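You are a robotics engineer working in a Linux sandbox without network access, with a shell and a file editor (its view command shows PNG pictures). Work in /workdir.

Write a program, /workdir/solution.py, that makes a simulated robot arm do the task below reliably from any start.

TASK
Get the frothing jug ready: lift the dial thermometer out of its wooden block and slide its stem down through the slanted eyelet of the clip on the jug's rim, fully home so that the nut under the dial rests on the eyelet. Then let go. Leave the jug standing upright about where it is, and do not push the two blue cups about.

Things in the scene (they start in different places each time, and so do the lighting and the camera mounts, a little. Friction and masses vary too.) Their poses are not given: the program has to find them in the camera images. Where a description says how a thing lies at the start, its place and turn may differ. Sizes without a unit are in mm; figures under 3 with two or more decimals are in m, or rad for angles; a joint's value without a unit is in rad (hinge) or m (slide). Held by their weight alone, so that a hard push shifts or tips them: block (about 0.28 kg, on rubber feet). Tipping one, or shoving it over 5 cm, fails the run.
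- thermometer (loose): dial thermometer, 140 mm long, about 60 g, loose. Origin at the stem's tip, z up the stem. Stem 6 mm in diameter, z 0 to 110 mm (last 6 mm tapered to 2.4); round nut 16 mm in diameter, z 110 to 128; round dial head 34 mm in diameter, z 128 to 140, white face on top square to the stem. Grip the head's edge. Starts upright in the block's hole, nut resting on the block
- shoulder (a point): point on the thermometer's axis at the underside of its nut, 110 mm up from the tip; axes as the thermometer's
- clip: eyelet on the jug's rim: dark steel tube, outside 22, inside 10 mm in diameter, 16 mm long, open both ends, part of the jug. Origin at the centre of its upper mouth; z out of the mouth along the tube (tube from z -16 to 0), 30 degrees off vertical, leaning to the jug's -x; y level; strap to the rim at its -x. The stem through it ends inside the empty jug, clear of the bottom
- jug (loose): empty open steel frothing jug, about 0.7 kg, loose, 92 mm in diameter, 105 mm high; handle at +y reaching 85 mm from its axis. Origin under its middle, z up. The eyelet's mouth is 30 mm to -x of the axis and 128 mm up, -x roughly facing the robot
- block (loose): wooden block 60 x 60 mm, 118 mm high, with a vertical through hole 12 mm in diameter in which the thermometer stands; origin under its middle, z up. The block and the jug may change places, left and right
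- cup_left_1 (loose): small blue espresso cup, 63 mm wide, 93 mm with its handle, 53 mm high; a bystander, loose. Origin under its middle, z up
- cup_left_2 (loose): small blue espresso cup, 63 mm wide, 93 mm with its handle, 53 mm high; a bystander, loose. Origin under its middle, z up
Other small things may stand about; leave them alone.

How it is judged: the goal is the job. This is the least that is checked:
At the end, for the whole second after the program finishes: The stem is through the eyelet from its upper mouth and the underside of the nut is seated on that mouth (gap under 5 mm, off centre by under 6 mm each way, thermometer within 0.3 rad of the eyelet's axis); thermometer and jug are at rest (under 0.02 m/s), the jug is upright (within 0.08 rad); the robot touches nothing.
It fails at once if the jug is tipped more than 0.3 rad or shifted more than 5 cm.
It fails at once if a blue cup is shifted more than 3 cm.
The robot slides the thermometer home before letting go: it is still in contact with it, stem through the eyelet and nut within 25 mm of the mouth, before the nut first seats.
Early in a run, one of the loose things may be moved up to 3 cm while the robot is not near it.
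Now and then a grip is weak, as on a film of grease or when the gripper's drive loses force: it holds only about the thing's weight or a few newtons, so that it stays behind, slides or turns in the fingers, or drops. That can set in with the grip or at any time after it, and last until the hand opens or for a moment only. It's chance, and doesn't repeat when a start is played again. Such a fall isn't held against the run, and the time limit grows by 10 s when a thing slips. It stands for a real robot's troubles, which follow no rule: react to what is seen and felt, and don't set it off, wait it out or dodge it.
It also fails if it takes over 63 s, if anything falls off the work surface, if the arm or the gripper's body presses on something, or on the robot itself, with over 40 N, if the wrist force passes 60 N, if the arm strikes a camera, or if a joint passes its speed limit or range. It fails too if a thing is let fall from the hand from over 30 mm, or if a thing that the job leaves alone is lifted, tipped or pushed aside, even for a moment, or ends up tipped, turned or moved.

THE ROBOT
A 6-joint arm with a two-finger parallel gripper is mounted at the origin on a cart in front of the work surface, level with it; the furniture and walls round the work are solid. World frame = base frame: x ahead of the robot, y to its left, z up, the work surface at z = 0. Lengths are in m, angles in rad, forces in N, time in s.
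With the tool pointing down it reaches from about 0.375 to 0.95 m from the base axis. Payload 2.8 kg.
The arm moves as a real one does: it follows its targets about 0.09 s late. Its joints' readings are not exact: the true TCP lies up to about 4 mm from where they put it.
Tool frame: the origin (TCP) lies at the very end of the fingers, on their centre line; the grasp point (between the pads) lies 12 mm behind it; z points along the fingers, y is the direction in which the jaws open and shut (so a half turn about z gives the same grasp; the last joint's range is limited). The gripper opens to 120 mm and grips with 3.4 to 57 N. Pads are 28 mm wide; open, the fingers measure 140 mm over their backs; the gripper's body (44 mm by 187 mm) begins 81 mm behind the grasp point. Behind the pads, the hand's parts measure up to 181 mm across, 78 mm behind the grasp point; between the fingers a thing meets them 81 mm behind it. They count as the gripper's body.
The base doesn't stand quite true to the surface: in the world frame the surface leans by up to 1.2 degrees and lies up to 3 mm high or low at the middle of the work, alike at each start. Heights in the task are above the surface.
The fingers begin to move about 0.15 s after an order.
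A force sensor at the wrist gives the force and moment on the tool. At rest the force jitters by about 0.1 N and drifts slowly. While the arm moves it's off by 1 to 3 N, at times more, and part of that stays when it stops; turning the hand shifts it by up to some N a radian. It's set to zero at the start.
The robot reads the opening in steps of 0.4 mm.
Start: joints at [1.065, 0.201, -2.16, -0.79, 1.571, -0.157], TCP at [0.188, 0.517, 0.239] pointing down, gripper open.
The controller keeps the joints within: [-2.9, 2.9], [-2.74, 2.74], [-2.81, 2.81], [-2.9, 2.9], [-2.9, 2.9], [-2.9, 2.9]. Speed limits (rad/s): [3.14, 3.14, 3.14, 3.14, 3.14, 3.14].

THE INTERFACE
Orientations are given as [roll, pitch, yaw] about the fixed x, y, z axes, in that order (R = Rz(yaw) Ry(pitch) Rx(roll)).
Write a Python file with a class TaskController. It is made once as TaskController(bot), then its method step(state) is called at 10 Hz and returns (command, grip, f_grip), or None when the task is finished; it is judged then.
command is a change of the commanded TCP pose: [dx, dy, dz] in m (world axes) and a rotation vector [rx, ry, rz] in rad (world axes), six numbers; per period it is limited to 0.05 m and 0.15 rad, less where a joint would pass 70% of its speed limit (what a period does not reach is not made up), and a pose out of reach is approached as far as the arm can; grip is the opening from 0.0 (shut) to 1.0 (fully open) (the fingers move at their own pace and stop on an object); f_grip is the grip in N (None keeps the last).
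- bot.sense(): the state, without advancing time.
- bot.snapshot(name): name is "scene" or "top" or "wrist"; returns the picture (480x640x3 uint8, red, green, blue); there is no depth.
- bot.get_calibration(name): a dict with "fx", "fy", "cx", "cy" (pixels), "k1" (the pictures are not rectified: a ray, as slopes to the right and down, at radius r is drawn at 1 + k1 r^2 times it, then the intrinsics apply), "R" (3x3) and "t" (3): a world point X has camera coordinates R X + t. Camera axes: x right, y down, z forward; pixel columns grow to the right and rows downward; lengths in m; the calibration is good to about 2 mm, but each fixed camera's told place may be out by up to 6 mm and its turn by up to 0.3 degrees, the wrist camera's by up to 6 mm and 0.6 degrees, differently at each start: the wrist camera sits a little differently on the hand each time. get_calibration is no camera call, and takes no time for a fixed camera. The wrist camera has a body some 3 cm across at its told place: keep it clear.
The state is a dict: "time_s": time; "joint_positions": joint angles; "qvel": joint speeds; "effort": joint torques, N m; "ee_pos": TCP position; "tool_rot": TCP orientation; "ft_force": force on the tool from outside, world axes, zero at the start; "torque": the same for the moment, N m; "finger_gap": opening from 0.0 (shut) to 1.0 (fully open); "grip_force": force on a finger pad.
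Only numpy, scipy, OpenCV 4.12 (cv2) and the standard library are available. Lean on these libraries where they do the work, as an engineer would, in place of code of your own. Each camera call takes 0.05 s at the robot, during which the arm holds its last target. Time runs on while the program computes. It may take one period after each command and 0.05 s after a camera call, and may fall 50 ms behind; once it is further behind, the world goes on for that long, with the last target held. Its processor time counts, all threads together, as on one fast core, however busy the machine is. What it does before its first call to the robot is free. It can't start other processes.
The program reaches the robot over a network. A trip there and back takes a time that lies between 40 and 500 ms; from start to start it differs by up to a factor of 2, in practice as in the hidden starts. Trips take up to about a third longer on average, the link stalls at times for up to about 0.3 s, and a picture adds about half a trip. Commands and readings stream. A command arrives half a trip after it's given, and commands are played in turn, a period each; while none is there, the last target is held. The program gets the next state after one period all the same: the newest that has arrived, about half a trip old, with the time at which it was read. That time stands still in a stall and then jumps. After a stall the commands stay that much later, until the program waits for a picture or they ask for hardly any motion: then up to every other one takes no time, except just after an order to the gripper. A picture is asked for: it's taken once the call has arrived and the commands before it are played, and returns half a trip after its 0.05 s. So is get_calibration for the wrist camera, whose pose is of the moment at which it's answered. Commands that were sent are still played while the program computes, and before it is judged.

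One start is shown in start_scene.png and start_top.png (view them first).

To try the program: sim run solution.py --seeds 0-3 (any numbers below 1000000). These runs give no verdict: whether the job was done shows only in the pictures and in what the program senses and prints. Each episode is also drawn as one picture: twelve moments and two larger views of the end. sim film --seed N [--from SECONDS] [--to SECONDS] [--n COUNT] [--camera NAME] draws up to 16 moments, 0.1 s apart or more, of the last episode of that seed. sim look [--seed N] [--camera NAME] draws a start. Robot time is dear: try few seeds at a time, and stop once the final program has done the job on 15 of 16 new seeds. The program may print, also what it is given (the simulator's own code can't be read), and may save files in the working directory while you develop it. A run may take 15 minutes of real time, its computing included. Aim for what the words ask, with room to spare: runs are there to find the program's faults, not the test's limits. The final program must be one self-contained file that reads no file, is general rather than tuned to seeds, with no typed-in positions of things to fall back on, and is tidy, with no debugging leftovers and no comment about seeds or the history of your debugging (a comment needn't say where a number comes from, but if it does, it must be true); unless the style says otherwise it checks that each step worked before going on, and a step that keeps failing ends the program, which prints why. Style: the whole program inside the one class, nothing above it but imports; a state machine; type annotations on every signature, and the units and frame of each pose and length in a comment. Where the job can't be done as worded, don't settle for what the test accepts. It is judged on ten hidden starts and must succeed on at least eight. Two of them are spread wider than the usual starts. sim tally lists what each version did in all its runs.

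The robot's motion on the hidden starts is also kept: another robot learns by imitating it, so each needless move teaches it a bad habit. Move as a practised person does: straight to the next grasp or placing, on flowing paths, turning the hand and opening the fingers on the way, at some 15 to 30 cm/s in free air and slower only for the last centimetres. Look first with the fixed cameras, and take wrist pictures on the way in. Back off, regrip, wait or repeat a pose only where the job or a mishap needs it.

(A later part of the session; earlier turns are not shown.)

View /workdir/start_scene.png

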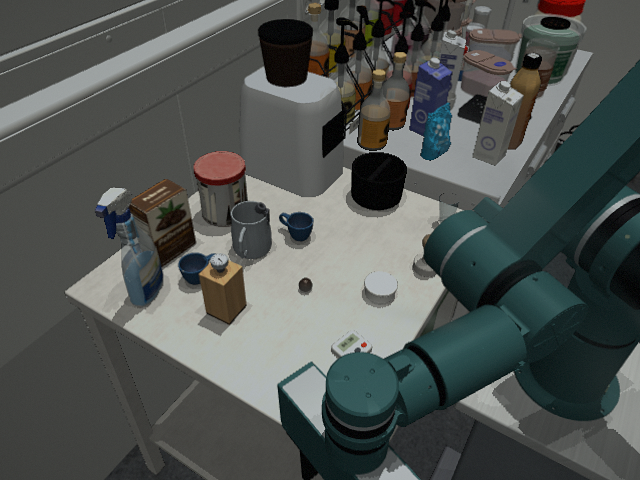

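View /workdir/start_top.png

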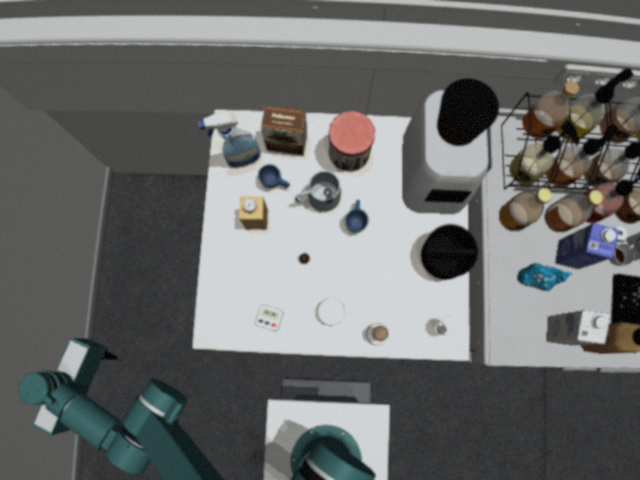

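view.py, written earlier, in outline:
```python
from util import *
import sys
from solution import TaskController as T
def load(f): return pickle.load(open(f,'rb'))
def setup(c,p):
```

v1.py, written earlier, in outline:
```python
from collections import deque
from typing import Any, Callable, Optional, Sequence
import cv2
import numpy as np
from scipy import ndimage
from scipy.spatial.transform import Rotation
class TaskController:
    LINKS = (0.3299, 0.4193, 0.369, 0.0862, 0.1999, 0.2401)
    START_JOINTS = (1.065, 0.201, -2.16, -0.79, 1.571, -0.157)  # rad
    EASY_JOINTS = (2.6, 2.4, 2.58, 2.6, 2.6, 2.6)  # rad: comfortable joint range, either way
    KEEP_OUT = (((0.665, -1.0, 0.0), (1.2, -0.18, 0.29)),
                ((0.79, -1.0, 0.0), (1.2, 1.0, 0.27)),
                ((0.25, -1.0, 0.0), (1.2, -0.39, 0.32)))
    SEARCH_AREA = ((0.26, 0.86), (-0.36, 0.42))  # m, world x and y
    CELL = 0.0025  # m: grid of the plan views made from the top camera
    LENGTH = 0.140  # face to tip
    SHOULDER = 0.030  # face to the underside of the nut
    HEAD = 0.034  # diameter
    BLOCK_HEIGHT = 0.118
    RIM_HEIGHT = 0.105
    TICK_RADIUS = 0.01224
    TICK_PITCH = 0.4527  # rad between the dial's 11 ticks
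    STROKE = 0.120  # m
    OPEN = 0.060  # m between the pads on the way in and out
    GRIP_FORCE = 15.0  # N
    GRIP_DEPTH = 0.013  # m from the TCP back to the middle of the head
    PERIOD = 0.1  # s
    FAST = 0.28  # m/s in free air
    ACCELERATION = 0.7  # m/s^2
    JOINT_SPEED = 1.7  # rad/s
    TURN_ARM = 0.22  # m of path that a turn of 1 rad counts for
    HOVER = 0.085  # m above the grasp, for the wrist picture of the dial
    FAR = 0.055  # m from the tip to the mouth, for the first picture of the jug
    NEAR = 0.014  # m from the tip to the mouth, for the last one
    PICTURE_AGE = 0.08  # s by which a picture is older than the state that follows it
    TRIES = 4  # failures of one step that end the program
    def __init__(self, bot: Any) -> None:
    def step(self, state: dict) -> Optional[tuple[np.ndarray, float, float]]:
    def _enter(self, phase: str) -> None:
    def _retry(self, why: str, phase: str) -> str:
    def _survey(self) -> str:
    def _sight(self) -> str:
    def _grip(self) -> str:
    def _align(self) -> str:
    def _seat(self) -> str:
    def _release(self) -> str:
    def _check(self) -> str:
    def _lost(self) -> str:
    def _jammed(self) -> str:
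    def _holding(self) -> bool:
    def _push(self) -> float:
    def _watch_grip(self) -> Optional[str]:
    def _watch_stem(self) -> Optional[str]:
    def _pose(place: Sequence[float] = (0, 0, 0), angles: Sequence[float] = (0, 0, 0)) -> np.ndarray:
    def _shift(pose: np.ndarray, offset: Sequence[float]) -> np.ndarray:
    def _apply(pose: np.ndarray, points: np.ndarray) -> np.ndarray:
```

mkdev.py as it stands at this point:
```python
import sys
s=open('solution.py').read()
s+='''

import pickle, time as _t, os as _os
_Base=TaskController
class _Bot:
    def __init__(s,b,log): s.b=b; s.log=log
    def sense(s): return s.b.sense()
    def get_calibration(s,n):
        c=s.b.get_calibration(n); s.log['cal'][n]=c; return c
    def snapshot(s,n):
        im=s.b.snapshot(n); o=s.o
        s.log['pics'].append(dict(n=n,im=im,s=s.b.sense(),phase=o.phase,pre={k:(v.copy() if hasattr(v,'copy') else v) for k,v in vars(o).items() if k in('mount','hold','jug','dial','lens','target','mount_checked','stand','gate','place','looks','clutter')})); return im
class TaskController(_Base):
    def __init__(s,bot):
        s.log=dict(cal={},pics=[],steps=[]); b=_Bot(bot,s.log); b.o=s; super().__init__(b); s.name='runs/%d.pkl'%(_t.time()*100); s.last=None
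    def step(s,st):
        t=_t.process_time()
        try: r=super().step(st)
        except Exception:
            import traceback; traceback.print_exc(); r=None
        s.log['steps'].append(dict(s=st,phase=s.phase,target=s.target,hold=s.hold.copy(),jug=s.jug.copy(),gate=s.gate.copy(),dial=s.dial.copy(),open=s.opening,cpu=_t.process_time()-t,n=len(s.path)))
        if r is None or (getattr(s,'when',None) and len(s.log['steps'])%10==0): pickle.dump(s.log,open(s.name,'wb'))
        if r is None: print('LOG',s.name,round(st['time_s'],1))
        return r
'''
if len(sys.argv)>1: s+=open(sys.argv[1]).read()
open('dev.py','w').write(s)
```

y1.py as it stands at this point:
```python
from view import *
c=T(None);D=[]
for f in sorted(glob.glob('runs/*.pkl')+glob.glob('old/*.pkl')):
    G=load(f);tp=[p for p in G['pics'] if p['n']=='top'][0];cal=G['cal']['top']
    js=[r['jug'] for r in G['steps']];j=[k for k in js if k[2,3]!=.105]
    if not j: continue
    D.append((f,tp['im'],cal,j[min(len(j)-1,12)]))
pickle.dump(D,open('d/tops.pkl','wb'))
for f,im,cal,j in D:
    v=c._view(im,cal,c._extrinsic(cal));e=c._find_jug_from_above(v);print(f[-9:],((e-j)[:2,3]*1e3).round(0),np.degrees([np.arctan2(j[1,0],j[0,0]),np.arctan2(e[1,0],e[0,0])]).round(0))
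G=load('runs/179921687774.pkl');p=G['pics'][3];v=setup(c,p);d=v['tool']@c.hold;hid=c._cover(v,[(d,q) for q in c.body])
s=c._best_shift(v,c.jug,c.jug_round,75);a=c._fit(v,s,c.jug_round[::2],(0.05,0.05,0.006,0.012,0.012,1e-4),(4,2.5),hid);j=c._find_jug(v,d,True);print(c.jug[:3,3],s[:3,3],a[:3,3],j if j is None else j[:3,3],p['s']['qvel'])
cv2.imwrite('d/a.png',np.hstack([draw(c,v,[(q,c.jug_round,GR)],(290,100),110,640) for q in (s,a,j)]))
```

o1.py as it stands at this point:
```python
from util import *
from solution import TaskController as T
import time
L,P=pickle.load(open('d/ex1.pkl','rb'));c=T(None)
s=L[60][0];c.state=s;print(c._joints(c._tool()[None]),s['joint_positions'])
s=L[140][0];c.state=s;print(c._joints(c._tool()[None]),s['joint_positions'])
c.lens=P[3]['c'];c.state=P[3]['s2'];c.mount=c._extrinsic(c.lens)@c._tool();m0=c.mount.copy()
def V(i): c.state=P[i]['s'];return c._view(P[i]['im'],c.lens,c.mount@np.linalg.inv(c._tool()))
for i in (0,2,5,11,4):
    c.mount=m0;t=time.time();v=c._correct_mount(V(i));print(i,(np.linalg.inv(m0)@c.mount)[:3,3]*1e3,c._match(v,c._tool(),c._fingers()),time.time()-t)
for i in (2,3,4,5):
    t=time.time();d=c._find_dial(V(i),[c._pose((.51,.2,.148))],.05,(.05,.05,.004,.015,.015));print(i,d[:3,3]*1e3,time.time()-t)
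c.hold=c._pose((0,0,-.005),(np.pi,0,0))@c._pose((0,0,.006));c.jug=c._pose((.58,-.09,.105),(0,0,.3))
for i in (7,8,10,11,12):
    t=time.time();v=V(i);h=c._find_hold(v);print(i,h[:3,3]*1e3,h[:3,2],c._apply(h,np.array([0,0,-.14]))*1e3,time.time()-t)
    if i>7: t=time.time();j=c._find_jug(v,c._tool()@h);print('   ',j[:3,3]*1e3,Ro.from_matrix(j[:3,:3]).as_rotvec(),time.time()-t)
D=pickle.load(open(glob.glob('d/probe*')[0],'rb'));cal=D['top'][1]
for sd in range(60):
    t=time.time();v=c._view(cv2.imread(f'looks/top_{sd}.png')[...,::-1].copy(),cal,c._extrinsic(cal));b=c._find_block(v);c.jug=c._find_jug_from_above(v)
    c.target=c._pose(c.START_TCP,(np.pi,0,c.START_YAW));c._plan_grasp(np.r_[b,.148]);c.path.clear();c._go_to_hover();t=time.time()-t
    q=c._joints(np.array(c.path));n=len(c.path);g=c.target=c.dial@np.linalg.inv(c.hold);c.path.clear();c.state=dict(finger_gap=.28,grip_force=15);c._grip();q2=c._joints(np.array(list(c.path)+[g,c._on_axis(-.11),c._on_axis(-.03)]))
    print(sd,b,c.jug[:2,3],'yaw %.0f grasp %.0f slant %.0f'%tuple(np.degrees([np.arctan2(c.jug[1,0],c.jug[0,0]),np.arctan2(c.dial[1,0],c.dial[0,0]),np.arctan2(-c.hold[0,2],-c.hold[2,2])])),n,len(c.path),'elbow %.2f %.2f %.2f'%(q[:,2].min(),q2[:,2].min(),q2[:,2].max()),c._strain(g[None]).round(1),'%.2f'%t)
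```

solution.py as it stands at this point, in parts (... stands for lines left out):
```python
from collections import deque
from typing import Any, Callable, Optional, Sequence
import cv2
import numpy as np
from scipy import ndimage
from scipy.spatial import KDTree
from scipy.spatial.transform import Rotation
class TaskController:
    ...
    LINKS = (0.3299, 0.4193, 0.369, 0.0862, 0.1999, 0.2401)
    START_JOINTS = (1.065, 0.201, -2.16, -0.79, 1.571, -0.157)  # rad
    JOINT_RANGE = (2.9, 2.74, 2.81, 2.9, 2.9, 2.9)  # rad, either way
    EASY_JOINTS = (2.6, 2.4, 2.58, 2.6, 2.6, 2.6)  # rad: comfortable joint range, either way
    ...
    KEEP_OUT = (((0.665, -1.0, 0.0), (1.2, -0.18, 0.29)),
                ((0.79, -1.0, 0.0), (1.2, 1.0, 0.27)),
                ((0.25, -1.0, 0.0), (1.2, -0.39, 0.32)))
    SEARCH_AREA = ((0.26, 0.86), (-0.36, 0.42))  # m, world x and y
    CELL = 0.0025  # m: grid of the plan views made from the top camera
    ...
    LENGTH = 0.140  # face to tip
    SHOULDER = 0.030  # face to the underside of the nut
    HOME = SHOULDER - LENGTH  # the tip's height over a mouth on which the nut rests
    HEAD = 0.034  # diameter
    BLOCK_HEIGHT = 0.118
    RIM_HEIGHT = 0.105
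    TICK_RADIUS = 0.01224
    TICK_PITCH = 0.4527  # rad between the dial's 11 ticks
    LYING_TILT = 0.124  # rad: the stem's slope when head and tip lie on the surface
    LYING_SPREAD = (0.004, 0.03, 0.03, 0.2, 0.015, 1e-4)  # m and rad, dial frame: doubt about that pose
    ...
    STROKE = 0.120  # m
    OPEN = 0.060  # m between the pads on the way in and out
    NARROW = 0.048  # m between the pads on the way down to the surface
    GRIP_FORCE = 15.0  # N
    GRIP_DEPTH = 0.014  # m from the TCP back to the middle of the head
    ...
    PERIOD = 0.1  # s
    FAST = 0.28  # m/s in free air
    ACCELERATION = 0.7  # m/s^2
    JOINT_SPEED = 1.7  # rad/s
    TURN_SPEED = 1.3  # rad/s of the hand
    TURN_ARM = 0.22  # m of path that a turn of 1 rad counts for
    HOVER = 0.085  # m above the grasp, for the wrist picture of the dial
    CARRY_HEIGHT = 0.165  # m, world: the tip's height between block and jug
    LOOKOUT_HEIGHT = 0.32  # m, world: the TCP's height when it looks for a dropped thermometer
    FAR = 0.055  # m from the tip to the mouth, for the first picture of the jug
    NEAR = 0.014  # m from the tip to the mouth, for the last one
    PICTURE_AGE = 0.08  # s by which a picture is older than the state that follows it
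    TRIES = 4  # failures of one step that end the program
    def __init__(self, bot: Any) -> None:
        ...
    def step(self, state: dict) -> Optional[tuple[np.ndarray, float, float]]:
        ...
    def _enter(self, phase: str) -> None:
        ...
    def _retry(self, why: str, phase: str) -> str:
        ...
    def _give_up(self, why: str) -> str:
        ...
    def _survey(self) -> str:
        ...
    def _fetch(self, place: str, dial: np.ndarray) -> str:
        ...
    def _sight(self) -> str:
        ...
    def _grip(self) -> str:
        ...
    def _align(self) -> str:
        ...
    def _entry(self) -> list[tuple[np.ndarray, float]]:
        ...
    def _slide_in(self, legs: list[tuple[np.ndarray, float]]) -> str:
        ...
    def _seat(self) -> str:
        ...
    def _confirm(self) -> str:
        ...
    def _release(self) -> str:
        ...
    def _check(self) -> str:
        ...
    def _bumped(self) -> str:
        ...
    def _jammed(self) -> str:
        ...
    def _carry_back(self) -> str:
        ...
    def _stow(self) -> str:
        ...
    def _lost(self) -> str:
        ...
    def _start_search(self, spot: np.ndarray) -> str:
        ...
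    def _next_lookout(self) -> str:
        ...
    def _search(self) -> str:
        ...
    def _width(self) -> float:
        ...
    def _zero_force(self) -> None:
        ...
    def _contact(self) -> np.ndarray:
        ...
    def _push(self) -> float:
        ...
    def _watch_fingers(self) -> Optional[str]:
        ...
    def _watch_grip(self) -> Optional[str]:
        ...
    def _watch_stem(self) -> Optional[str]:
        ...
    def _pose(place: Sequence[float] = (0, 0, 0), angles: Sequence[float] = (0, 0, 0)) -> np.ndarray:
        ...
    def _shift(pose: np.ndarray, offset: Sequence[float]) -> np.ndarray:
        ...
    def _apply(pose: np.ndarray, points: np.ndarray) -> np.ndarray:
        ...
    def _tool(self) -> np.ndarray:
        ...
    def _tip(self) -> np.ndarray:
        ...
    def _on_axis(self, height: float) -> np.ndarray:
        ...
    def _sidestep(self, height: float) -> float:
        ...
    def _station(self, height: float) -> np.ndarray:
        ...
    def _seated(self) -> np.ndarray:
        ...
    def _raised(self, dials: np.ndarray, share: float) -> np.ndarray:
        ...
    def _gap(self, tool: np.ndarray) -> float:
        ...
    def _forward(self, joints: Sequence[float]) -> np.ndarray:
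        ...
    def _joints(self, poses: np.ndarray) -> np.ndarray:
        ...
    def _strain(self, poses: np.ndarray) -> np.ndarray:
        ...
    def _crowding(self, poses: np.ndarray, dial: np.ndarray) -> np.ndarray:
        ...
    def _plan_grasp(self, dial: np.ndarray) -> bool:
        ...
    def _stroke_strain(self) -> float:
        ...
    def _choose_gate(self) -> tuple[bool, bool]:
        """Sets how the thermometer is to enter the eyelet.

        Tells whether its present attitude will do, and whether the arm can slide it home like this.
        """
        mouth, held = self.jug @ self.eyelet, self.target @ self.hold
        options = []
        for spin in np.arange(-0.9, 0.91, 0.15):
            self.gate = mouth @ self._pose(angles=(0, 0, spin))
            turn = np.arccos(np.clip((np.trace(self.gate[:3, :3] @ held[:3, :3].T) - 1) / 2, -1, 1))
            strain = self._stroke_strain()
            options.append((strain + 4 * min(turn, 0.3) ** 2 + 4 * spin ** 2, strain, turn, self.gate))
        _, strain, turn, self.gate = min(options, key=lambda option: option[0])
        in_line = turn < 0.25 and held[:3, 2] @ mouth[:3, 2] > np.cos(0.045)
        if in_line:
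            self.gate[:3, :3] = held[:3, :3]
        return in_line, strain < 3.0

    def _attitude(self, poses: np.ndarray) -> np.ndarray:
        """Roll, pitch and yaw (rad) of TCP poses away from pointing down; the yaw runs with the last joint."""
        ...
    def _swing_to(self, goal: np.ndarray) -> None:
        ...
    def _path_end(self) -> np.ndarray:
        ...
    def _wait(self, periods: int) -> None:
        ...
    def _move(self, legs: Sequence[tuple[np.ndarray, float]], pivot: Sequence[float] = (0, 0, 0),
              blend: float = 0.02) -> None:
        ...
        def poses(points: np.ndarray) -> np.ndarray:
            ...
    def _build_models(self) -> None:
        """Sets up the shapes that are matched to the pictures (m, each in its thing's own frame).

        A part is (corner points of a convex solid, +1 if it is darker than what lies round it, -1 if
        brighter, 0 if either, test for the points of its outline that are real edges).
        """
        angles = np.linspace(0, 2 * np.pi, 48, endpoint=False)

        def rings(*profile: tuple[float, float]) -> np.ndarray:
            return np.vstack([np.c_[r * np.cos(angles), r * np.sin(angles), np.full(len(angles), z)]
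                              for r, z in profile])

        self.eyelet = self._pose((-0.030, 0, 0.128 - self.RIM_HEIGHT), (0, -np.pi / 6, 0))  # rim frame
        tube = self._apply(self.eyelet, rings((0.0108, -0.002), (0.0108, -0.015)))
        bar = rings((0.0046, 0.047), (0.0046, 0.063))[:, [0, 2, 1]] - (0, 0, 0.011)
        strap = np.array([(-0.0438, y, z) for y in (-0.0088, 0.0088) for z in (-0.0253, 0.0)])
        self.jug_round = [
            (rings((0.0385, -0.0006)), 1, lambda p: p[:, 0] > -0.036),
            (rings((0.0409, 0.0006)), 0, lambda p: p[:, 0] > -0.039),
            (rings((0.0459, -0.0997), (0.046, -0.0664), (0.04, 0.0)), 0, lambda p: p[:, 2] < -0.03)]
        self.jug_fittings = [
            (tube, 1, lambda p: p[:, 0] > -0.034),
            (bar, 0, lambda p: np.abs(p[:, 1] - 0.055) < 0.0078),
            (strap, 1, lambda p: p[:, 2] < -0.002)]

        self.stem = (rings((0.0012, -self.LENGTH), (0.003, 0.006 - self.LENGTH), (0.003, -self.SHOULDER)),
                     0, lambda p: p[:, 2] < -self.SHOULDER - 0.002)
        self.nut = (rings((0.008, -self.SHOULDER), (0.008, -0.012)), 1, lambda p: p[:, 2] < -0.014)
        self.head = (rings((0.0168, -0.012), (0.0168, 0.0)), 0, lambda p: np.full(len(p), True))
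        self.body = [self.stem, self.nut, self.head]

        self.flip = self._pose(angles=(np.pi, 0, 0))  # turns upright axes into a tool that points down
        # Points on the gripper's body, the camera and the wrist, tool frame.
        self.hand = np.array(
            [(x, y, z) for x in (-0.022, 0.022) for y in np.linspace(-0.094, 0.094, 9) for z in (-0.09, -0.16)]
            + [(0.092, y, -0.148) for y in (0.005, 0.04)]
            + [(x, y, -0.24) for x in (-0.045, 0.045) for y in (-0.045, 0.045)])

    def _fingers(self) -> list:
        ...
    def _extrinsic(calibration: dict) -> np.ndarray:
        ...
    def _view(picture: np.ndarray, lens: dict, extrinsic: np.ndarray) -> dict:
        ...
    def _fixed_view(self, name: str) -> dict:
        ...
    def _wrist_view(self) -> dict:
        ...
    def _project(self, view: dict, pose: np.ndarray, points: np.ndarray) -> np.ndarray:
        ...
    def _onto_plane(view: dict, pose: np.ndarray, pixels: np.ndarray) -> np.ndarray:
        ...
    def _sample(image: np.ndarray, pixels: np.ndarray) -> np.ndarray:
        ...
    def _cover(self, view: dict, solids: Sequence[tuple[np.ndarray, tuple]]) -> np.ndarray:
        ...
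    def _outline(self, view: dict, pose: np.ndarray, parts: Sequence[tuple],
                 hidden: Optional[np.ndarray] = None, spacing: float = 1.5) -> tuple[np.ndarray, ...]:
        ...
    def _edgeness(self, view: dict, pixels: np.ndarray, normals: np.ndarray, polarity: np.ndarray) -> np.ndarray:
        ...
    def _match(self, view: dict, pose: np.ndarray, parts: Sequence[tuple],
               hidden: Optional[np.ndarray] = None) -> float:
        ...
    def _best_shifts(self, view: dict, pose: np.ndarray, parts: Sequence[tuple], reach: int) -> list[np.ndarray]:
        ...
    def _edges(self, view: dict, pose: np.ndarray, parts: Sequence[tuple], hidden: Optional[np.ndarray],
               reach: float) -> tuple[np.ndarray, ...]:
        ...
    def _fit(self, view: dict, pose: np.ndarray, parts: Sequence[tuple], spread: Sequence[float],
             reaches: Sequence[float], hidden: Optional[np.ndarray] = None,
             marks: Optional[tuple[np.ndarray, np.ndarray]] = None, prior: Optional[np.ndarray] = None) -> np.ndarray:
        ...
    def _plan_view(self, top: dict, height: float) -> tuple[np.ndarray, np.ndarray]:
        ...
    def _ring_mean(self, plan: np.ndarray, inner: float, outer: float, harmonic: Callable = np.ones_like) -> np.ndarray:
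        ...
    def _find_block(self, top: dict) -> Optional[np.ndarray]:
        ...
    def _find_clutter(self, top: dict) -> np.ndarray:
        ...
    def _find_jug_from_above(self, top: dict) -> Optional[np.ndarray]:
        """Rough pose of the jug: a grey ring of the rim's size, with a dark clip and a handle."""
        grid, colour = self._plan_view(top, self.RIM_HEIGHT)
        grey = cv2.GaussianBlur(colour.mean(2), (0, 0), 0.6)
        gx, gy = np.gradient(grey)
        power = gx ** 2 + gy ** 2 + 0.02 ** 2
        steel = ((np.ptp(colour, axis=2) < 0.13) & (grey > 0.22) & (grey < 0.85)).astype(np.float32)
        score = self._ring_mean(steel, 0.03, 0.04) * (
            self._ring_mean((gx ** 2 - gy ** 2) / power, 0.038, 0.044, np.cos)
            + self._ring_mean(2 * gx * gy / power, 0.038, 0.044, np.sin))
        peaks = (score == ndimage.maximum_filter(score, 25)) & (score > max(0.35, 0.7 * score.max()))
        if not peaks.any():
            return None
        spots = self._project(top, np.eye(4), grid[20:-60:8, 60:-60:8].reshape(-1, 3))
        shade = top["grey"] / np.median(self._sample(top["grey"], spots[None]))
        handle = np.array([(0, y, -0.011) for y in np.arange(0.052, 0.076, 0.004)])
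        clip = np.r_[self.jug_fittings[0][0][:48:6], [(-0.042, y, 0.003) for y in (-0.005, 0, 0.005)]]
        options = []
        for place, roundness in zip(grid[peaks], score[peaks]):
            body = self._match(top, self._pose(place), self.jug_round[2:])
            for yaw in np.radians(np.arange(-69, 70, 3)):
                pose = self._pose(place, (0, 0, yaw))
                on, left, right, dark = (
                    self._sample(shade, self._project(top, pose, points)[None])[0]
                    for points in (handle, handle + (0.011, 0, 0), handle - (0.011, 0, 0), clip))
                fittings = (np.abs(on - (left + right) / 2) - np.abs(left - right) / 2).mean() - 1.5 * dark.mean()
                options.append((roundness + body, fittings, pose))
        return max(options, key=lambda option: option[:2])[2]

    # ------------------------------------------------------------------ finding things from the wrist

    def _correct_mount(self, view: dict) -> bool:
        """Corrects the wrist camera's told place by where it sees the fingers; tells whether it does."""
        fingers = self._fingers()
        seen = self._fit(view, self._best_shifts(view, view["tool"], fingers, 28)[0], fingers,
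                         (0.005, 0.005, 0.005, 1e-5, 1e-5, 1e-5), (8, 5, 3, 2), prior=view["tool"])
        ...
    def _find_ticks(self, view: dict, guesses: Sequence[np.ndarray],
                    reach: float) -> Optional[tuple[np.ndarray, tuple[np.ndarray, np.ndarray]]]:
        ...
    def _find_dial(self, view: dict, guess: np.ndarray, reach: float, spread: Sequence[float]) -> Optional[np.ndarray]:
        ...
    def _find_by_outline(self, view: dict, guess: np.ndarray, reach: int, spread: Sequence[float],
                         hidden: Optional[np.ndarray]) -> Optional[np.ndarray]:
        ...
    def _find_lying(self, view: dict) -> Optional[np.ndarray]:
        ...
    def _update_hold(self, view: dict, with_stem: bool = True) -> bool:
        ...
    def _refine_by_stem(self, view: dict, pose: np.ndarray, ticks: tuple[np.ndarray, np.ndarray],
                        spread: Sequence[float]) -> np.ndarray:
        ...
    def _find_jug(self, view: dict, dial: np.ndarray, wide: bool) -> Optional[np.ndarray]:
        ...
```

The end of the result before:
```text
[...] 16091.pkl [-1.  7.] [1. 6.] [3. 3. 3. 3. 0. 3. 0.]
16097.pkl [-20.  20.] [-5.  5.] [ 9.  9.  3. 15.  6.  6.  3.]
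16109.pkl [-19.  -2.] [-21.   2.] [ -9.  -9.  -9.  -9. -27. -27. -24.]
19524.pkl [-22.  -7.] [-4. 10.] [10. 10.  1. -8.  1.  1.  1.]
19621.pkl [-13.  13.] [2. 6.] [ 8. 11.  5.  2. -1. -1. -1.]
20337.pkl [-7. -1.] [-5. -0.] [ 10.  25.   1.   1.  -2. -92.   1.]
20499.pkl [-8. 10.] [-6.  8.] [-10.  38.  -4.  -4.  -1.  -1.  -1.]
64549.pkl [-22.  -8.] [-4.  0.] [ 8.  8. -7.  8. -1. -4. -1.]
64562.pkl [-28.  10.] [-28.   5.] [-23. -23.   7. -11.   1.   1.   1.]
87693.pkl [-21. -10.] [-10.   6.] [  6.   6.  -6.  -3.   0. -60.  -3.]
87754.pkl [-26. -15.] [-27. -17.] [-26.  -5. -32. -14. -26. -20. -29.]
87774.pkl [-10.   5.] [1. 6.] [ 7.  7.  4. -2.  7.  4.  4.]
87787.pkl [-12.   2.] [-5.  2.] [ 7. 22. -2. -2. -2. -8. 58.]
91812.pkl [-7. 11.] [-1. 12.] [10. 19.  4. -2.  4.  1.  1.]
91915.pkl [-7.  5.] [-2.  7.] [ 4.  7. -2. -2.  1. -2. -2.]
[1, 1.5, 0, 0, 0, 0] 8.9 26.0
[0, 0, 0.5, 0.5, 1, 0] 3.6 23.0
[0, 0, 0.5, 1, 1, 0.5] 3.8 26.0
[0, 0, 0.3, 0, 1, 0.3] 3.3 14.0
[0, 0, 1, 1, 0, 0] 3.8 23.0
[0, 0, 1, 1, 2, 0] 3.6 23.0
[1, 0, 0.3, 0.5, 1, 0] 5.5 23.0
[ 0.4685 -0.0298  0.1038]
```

```bash
cd /workdir; python3 - <<'E'
s=open('solution.py').read()
def rep(a,b):
    global s
    assert a in s,a
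    s=s.replace(a,b)
def between(a,b,new):
    global s
    i=s.index(a);j=s.index(b,i);s=s[:i]+new+s[j:]
between("        spots = self._project(top","    # ------------------------------------------------------------------ finding things from the wrist",'''        options = []
        for place, roundness in zip(grid[peaks], score[peaks]):
            pose = self._best_shifts(top, self._pose(place), self.jug_blurred, 5)[0]
            pose = self._fit(top, pose, self.jug_blurred, (0.01, 0.01, 1e-4, 1e-4, 1e-4, 1e-4), (2, 1.5))
            options.append((roundness + self._match(top, pose, self.jug_blurred[:1]), pose))
        upright = self._pose(max(options, key=lambda option: option[0])[1][:3, 3])

        def likeness(pose: np.ndarray) -> float:
            shade = self._sample(top["grey"], self._project(top, pose, self.eyelet_wall)[None]).mean()
            return sum(self._match(top, pose, [part]) for part in self.jug_fittings[:2]) / 2 - np.log(shade + 1)

        return max((upright @ self._pose(angles=(0, 0, yaw)) for yaw in np.radians(np.arange(-66, 67, 3))), key=likeness)

''')
rep("            (strap, 1, lambda p: p[:, 2] < -0.002)]\n",'''            (strap, 1, lambda p: p[:, 2] < -0.002)]
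        self.jug_blurred = [(self.jug_round[2][0], 1, everywhere), (rings((0.038, 0.0)), 1, everywhere)]
        self.eyelet_wall = self._apply(self.eyelet, rings((0.008, -0.004)))
''')
rep("        self.eyelet = self._pose(","        def everywhere(points: np.ndarray) -> np.ndarray:\n            return np.full(len(points), True)\n\n        self.eyelet = self._pose(")
rep("lambda p: np.full(len(p), True)","everywhere")
open('solution.py','w').write(s)
E
cat > y3.py <<'E'
from view import *
import v1
c=T(None);o=v1.TaskController(None)
E=[]
for f,im,cal,j in pickle.load(open('d/tops.pkl','rb')):
    e=c._find_jug_from_above(c._view(im,cal,c._extrinsic(cal)));E.append(np.degrees(np.arctan2(e[1,0],e[0,0])-np.arctan2(j[1,0],j[0,0])))
print(np.round(E))
cal=pickle.load(open(glob.glob('d/probe*')[0],'rb'))['top'][1];out=[]
for sd in range(60):
    v=c._view(cv2.imread(f'looks/top_{sd}.png')[...,::-1].copy(),cal,c._extrinsic(cal));j=c._find_jug_from_above(v)
    out.append(draw(c,v,[(j,c.jug_fittings[:2]+c.jug_round[:1],RED)],c._project(v,j,O)[0]-[8,0],34,180))
cv2.imwrite('d/b.png',np.vstack([np.hstack(out[i:i+10]) for i in range(0,60,10)]))
E
python3 y3.py
cat > inj.py <<'E'

_Dev=TaskController
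class TaskController(_Dev):
    """Test harness: one injected fault per run, taken in turn from a list."""
    n=0;when=None;done=False
    def __init__(s,bot):
        super().__init__(bot)
        for i,m in enumerate(MODES):
            try: _os.mkdir('d/lock%d'%i); s.mode=m; break
            except FileExistsError: pass
        print('MODE',s.mode)
    def _find_jug(s,view,dial,wide):
        j=super()._find_jug(view,dial,wide)
        if s.mode=='jam' and not s.failures and j is not None: j=s._shift(j,(0,.0075,0))
        return j
    def _align(s):
        if s.mode=='stow' and not s.done and s.looks==1: s.swings=2; s.done=True
        return super()._align()
    def step(s,st):
        r=super().step(st)
        if r is None: return r
        if s.when is None and s.mode=='behind' and s.phase=='align': s.when=5
        if s.when is None and s.mode=='slide' and s.phase=='seat': s.when=13
        if s.when is not None:
            s.n+=1
            if s.when<=s.n<s.when+3: return r[0],0.33,r[2]
        return r
MODES=['behind','slide','stow','jam']
E
python3 mkdev.py inj.py; rm -rf d/lock*; mv runs/* old/; sim run dev.py --seeds 30-33 | grep -v drawn; python3 summ.py runs/*; python3 view.py runs/*
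```

View /workdir/d/b.png

View /workdir/d/a.png

```text
[ -0.  -1.   1.  -3.  -1.   0.   3. -33.   1.   2.   1.  -4.  -1. -14.  -3. -26.   4.  -5.   4.  -2.]
seed 30: ran (14.88 s, 0.32 s of it while the program computed)
  peaks (forces smoothed over 0.04 s; joint_speed as a share of its limit): {'wrist_N': 6.18, 'joint_speed': 0.28}
  printed:
    MODE jam
    8.3 s: the stem did not go in.
    The thermometer rests in the eyelet.
    LOG runs/179921710345.pkl 13.3
seed 31: ran (23.19 s, 0.37 s of it while the program computed)
  peaks (forces smoothed over 0.04 s; joint_speed as a share of its limit): {'wrist_N': 7.45, 'joint_speed': 0.39}
  printed:
    MODE stow
    8.0 s: the thermometer has slipped in the fingers.
    The thermometer rests in the eyelet.
    LOG runs/179921710341.pkl 21.7
seed 32: ran (19.91 s, 0.15 s of it while the program computed)
  peaks (forces smoothed over 0.04 s; joint_speed as a share of its limit): {'wrist_N': 7.02, 'joint_speed': 0.29}
  printed:
    MODE behind
    3.5 s: the thermometer is not under the hand.
    8.6 s: the thermometer is not firmly in the hand.
    The thermometer rests in the eyelet.
    LOG runs/179921710317.pkl 18.4
seed 33: ran (13.3 s, 0.2 s of it while the program computed)
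  peaks (forces smoothed over 0.04 s; joint_speed as a share of its limit): {'wrist_N': 10.73, 'joint_speed': 0.28}
  printed:
    MODE slide
    The thermometer rests in the eyelet.
    LOG runs/179921710319.pkl 11.8
4 run
10317.pkl T 18.4 pics SuSuSiSeSiSiAlAlCoCh lift [-2.7 -0.6] entry 0.6 run 4.8 Fway 2.3 endgap -1.1 Fseat 7.4 mingrip 0.0 elbow -2.62 | shoulder [-3.2 -0.3 -0.8] tilt 0.01 jugmove 0.8
10319.pkl T 11.8 pics SuSuSiAlAlCoCh lift [-1.6 -0.1] entry 0.4 run 1.2 Fway 1.7 endgap -1.6 Fseat 10.8 mingrip 0.0 elbow -2.49 | shoulder [-2.5 -0.2 -0.6] tilt 0.01 jugmove 1.5
10341.pkl T 21.7 pics SuSuSiAlAlStCoSiAlAlCoCh lift [-4.1  1.3] entry 0.6 run 4.0 Fway 2.5 endgap 0.4 Fseat 4.9 mingrip 15.0 elbow -2.55 | shoulder [-2.7  0.9 -1. ] tilt 0.02 jugmove 0.1
10345.pkl T 13.3 pics SuSuSiAlAlAlAlCoCh lift [-3.2  0.5] entry 2.1 run 1.3 Fway 1.6 endgap -0.2 Fseat 5.6 mingrip 15.0 elbow -2.50 | shoulder [-1.7  0.   0.3] tilt 0.01 jugmove 1.2
runs/179921710317.pkl
3.5 sight None
5.0 search None
6.2 sight (array([631.6348, -12.5247, 146.6357]), array([-0.952 , -0.5428, -2.0993]))
9.6 sight (array([634.9153, -14.8059, 146.3746]), array([ 3.2805, -2.2812, -0.2611]))
13.9 align hold True [ -4.7   0.  -20.3] [-0.3553 -0.0025] tip [ 45.    0.4 110.6] jug True [401.5 299.  101.5] [-0.5 -1.1 11.5] rel [ 5.5  8.  59.6] m 0.95 0.90
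14.9 align hold True [ -4.8   0.  -20.2] [-0.3536 -0.0021] tip [ 44.7   0.3 110.8] jug True [402.4 298.7 101.7] [-0.4 -1.  11.5] rel [-0.2  0.8 14.9] m 0.98 0.77
17.5 confirm hold True [ -4.8   0.  -20.1] [-0.3526  0.0005] tip [ 44.5  -0.  110.9] jug False [402.4 298.7 101.7] [-0.4 -1.  11.5] rel [   0.4    1.5 -111.1] m 0.90 0.45
18.6 check 
runs/179921710319.pkl
3.6 sight (array([549.6692, -69.0815, 147.5858]), array([ 2.1692, -6.5815, -0.4142]))
7.7 align hold True [ -3.2   0.  -19.8] [-0.2686  0.0092] tip [ 34.4  -1.3 115. ] jug True [565.5 235.1 103.6] [-0.5 -1.4 12.9] rel [-15.6   8.6  70.2] m 0.97 0.83
8.9 align hold True [ -3.3  -0.  -19.7] [-0.2677  0.0098] tip [ 34.2  -1.4 115.2] jug True [565.8 235.2 103.2] [-0.3 -1.1 12.5] rel [-1.6  0.2 14. ] m 0.97 0.79
10.9 confirm hold True [ -6.2   0.1 -14.6] [-0.2956  0.0244] tip [ 35.1  -3.3 119.1] jug False [565.8 235.2 103.2] [-0.3 -1.1 12.5] rel [   4.3    2.2 -111.4] m 0.30 0.25
11.9 check 
runs/179921710341.pkl
3.4 sight (array([456.7521, -27.0762, 147.5644]), array([-5.7479, -7.0762, -0.4356]))
7.0 align hold True [ -2.5   0.  -19.9] [-0.2695 -0.0057] tip [ 35.3   0.8 114.9] jug True [515.8 110.  104.4] [ -0.4  -1.2 -29.2] rel [ 7.1  6.2 55.4] m 0.95 0.93
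8.0 align hold True [ -2.5   0.  -19.8] [-0.2689 -0.0075] tip [ 35.1   1.1 115.1] jug True [515.8 110.4 104.5] [ -0.4  -1.2 -29.2] rel [ 0.  -0.1 13.8] m 0.95 0.86
10.2 stow hold True [ -2.5   0.  -19.8] [-0.271 -0.005] tip [ 35.4   0.7 115. ] jug False [515.8 110.4 104.5] [ -0.4  -1.2 -29.2] rel [  42.  -147.8  -20.2] m 0.16 0.16
12.8 confirm hold True [ -2.4   0.  -19.9] [-0.2567 -0.0094] tip [ 33.5   1.4 115.4] jug False [515.8 110.4 104.5] [ -0.4  -1.2 -29.2] rel [ -22.6 -149.2 -126.4] m 0.00 0.00
14.3 sight (array([456.5326, -27.8601, 147.7957]), array([-0.2195, -0.7839,  0.2313]))
17.7 align hold True [ -2.2   0.  -19.1] [-0.2717 -0.0092] tip [ 35.8   1.3 115.6] jug True [515.8 109.9 104. ] [ -0.4  -1.3 -29.2] rel [ 2.4 -1.8 54.9] m 0.95 0.86
18.7 align hold True [ -2.2   0.  -19. ] [-0.2709 -0.0098] tip [ 35.7   1.4 115.7] jug True [515.6 110.2 104.5] [ -0.4  -1.2 -29. ] rel [-0.5  0.3 13.4] m 0.95 0.85
20.8 confirm hold True [ -2.1   0.  -19.3] [-0.2633 -0.0098] tip [ 34.8   1.4 115.8] jug False [515.6 110.2 104.5] [ -0.4  -1.2 -29. ] rel [   0.7   -0.9 -109.4] m 0.47 0.34
21.8 check 
runs/179921710345.pkl
2.6 sight (array([424.0584, 260.008 , 142.6711]), array([ 9.0584,  2.508 , -5.3289]))
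6.6 align hold True [ -4.1  -0.2 -19.9] [-0.2817  0.0004] tip [ 35.3  -0.2 114.4] jug True [602.8 -31.2 105.6] [  0.3  -1.6 -23.7] rel [-2.2 -6.9 60.8] m 0.93 0.92
7.7 align hold True [ -4.2  -0.2 -19.8] [-0.2816  0.0018] tip [ 35.2  -0.4 114.6] jug True [602.9 -31.3 106.2] [  0.2  -1.6 -23.6] rel [-3.9  6.  14.4] m 0.93 0.89
9.1 align hold True [ -4.2  -0.1 -20. ] [-0.3062  0.004 ] tip [ 38.6  -0.7 113.3] jug True [614.1 -37.7 106.1] [  0.2  -1.6 -25.9] rel [-7.1  5.5 42. ] m 0.91 0.93
10.0 align hold True [ -4.3  -0.2 -19.8] [-0.3051  0.0041] tip [ 38.4  -0.7 113.5] jug True [614.3 -37.8 106.2] [  0.3  -1.5 -25.9] rel [-1.4 -0.4 13.6] m 0.94 0.85
12.4 confirm hold True [ -4.   -0.1 -20.4] [-0.2996  0.0028] tip [ 38.   -0.5 113.2] jug False [614.3 -37.8 106.2] [  0.3  -1.5 -25.9] rel [   3.9    2.9 -110.1] m 0.89 0.60
13.5 check
```

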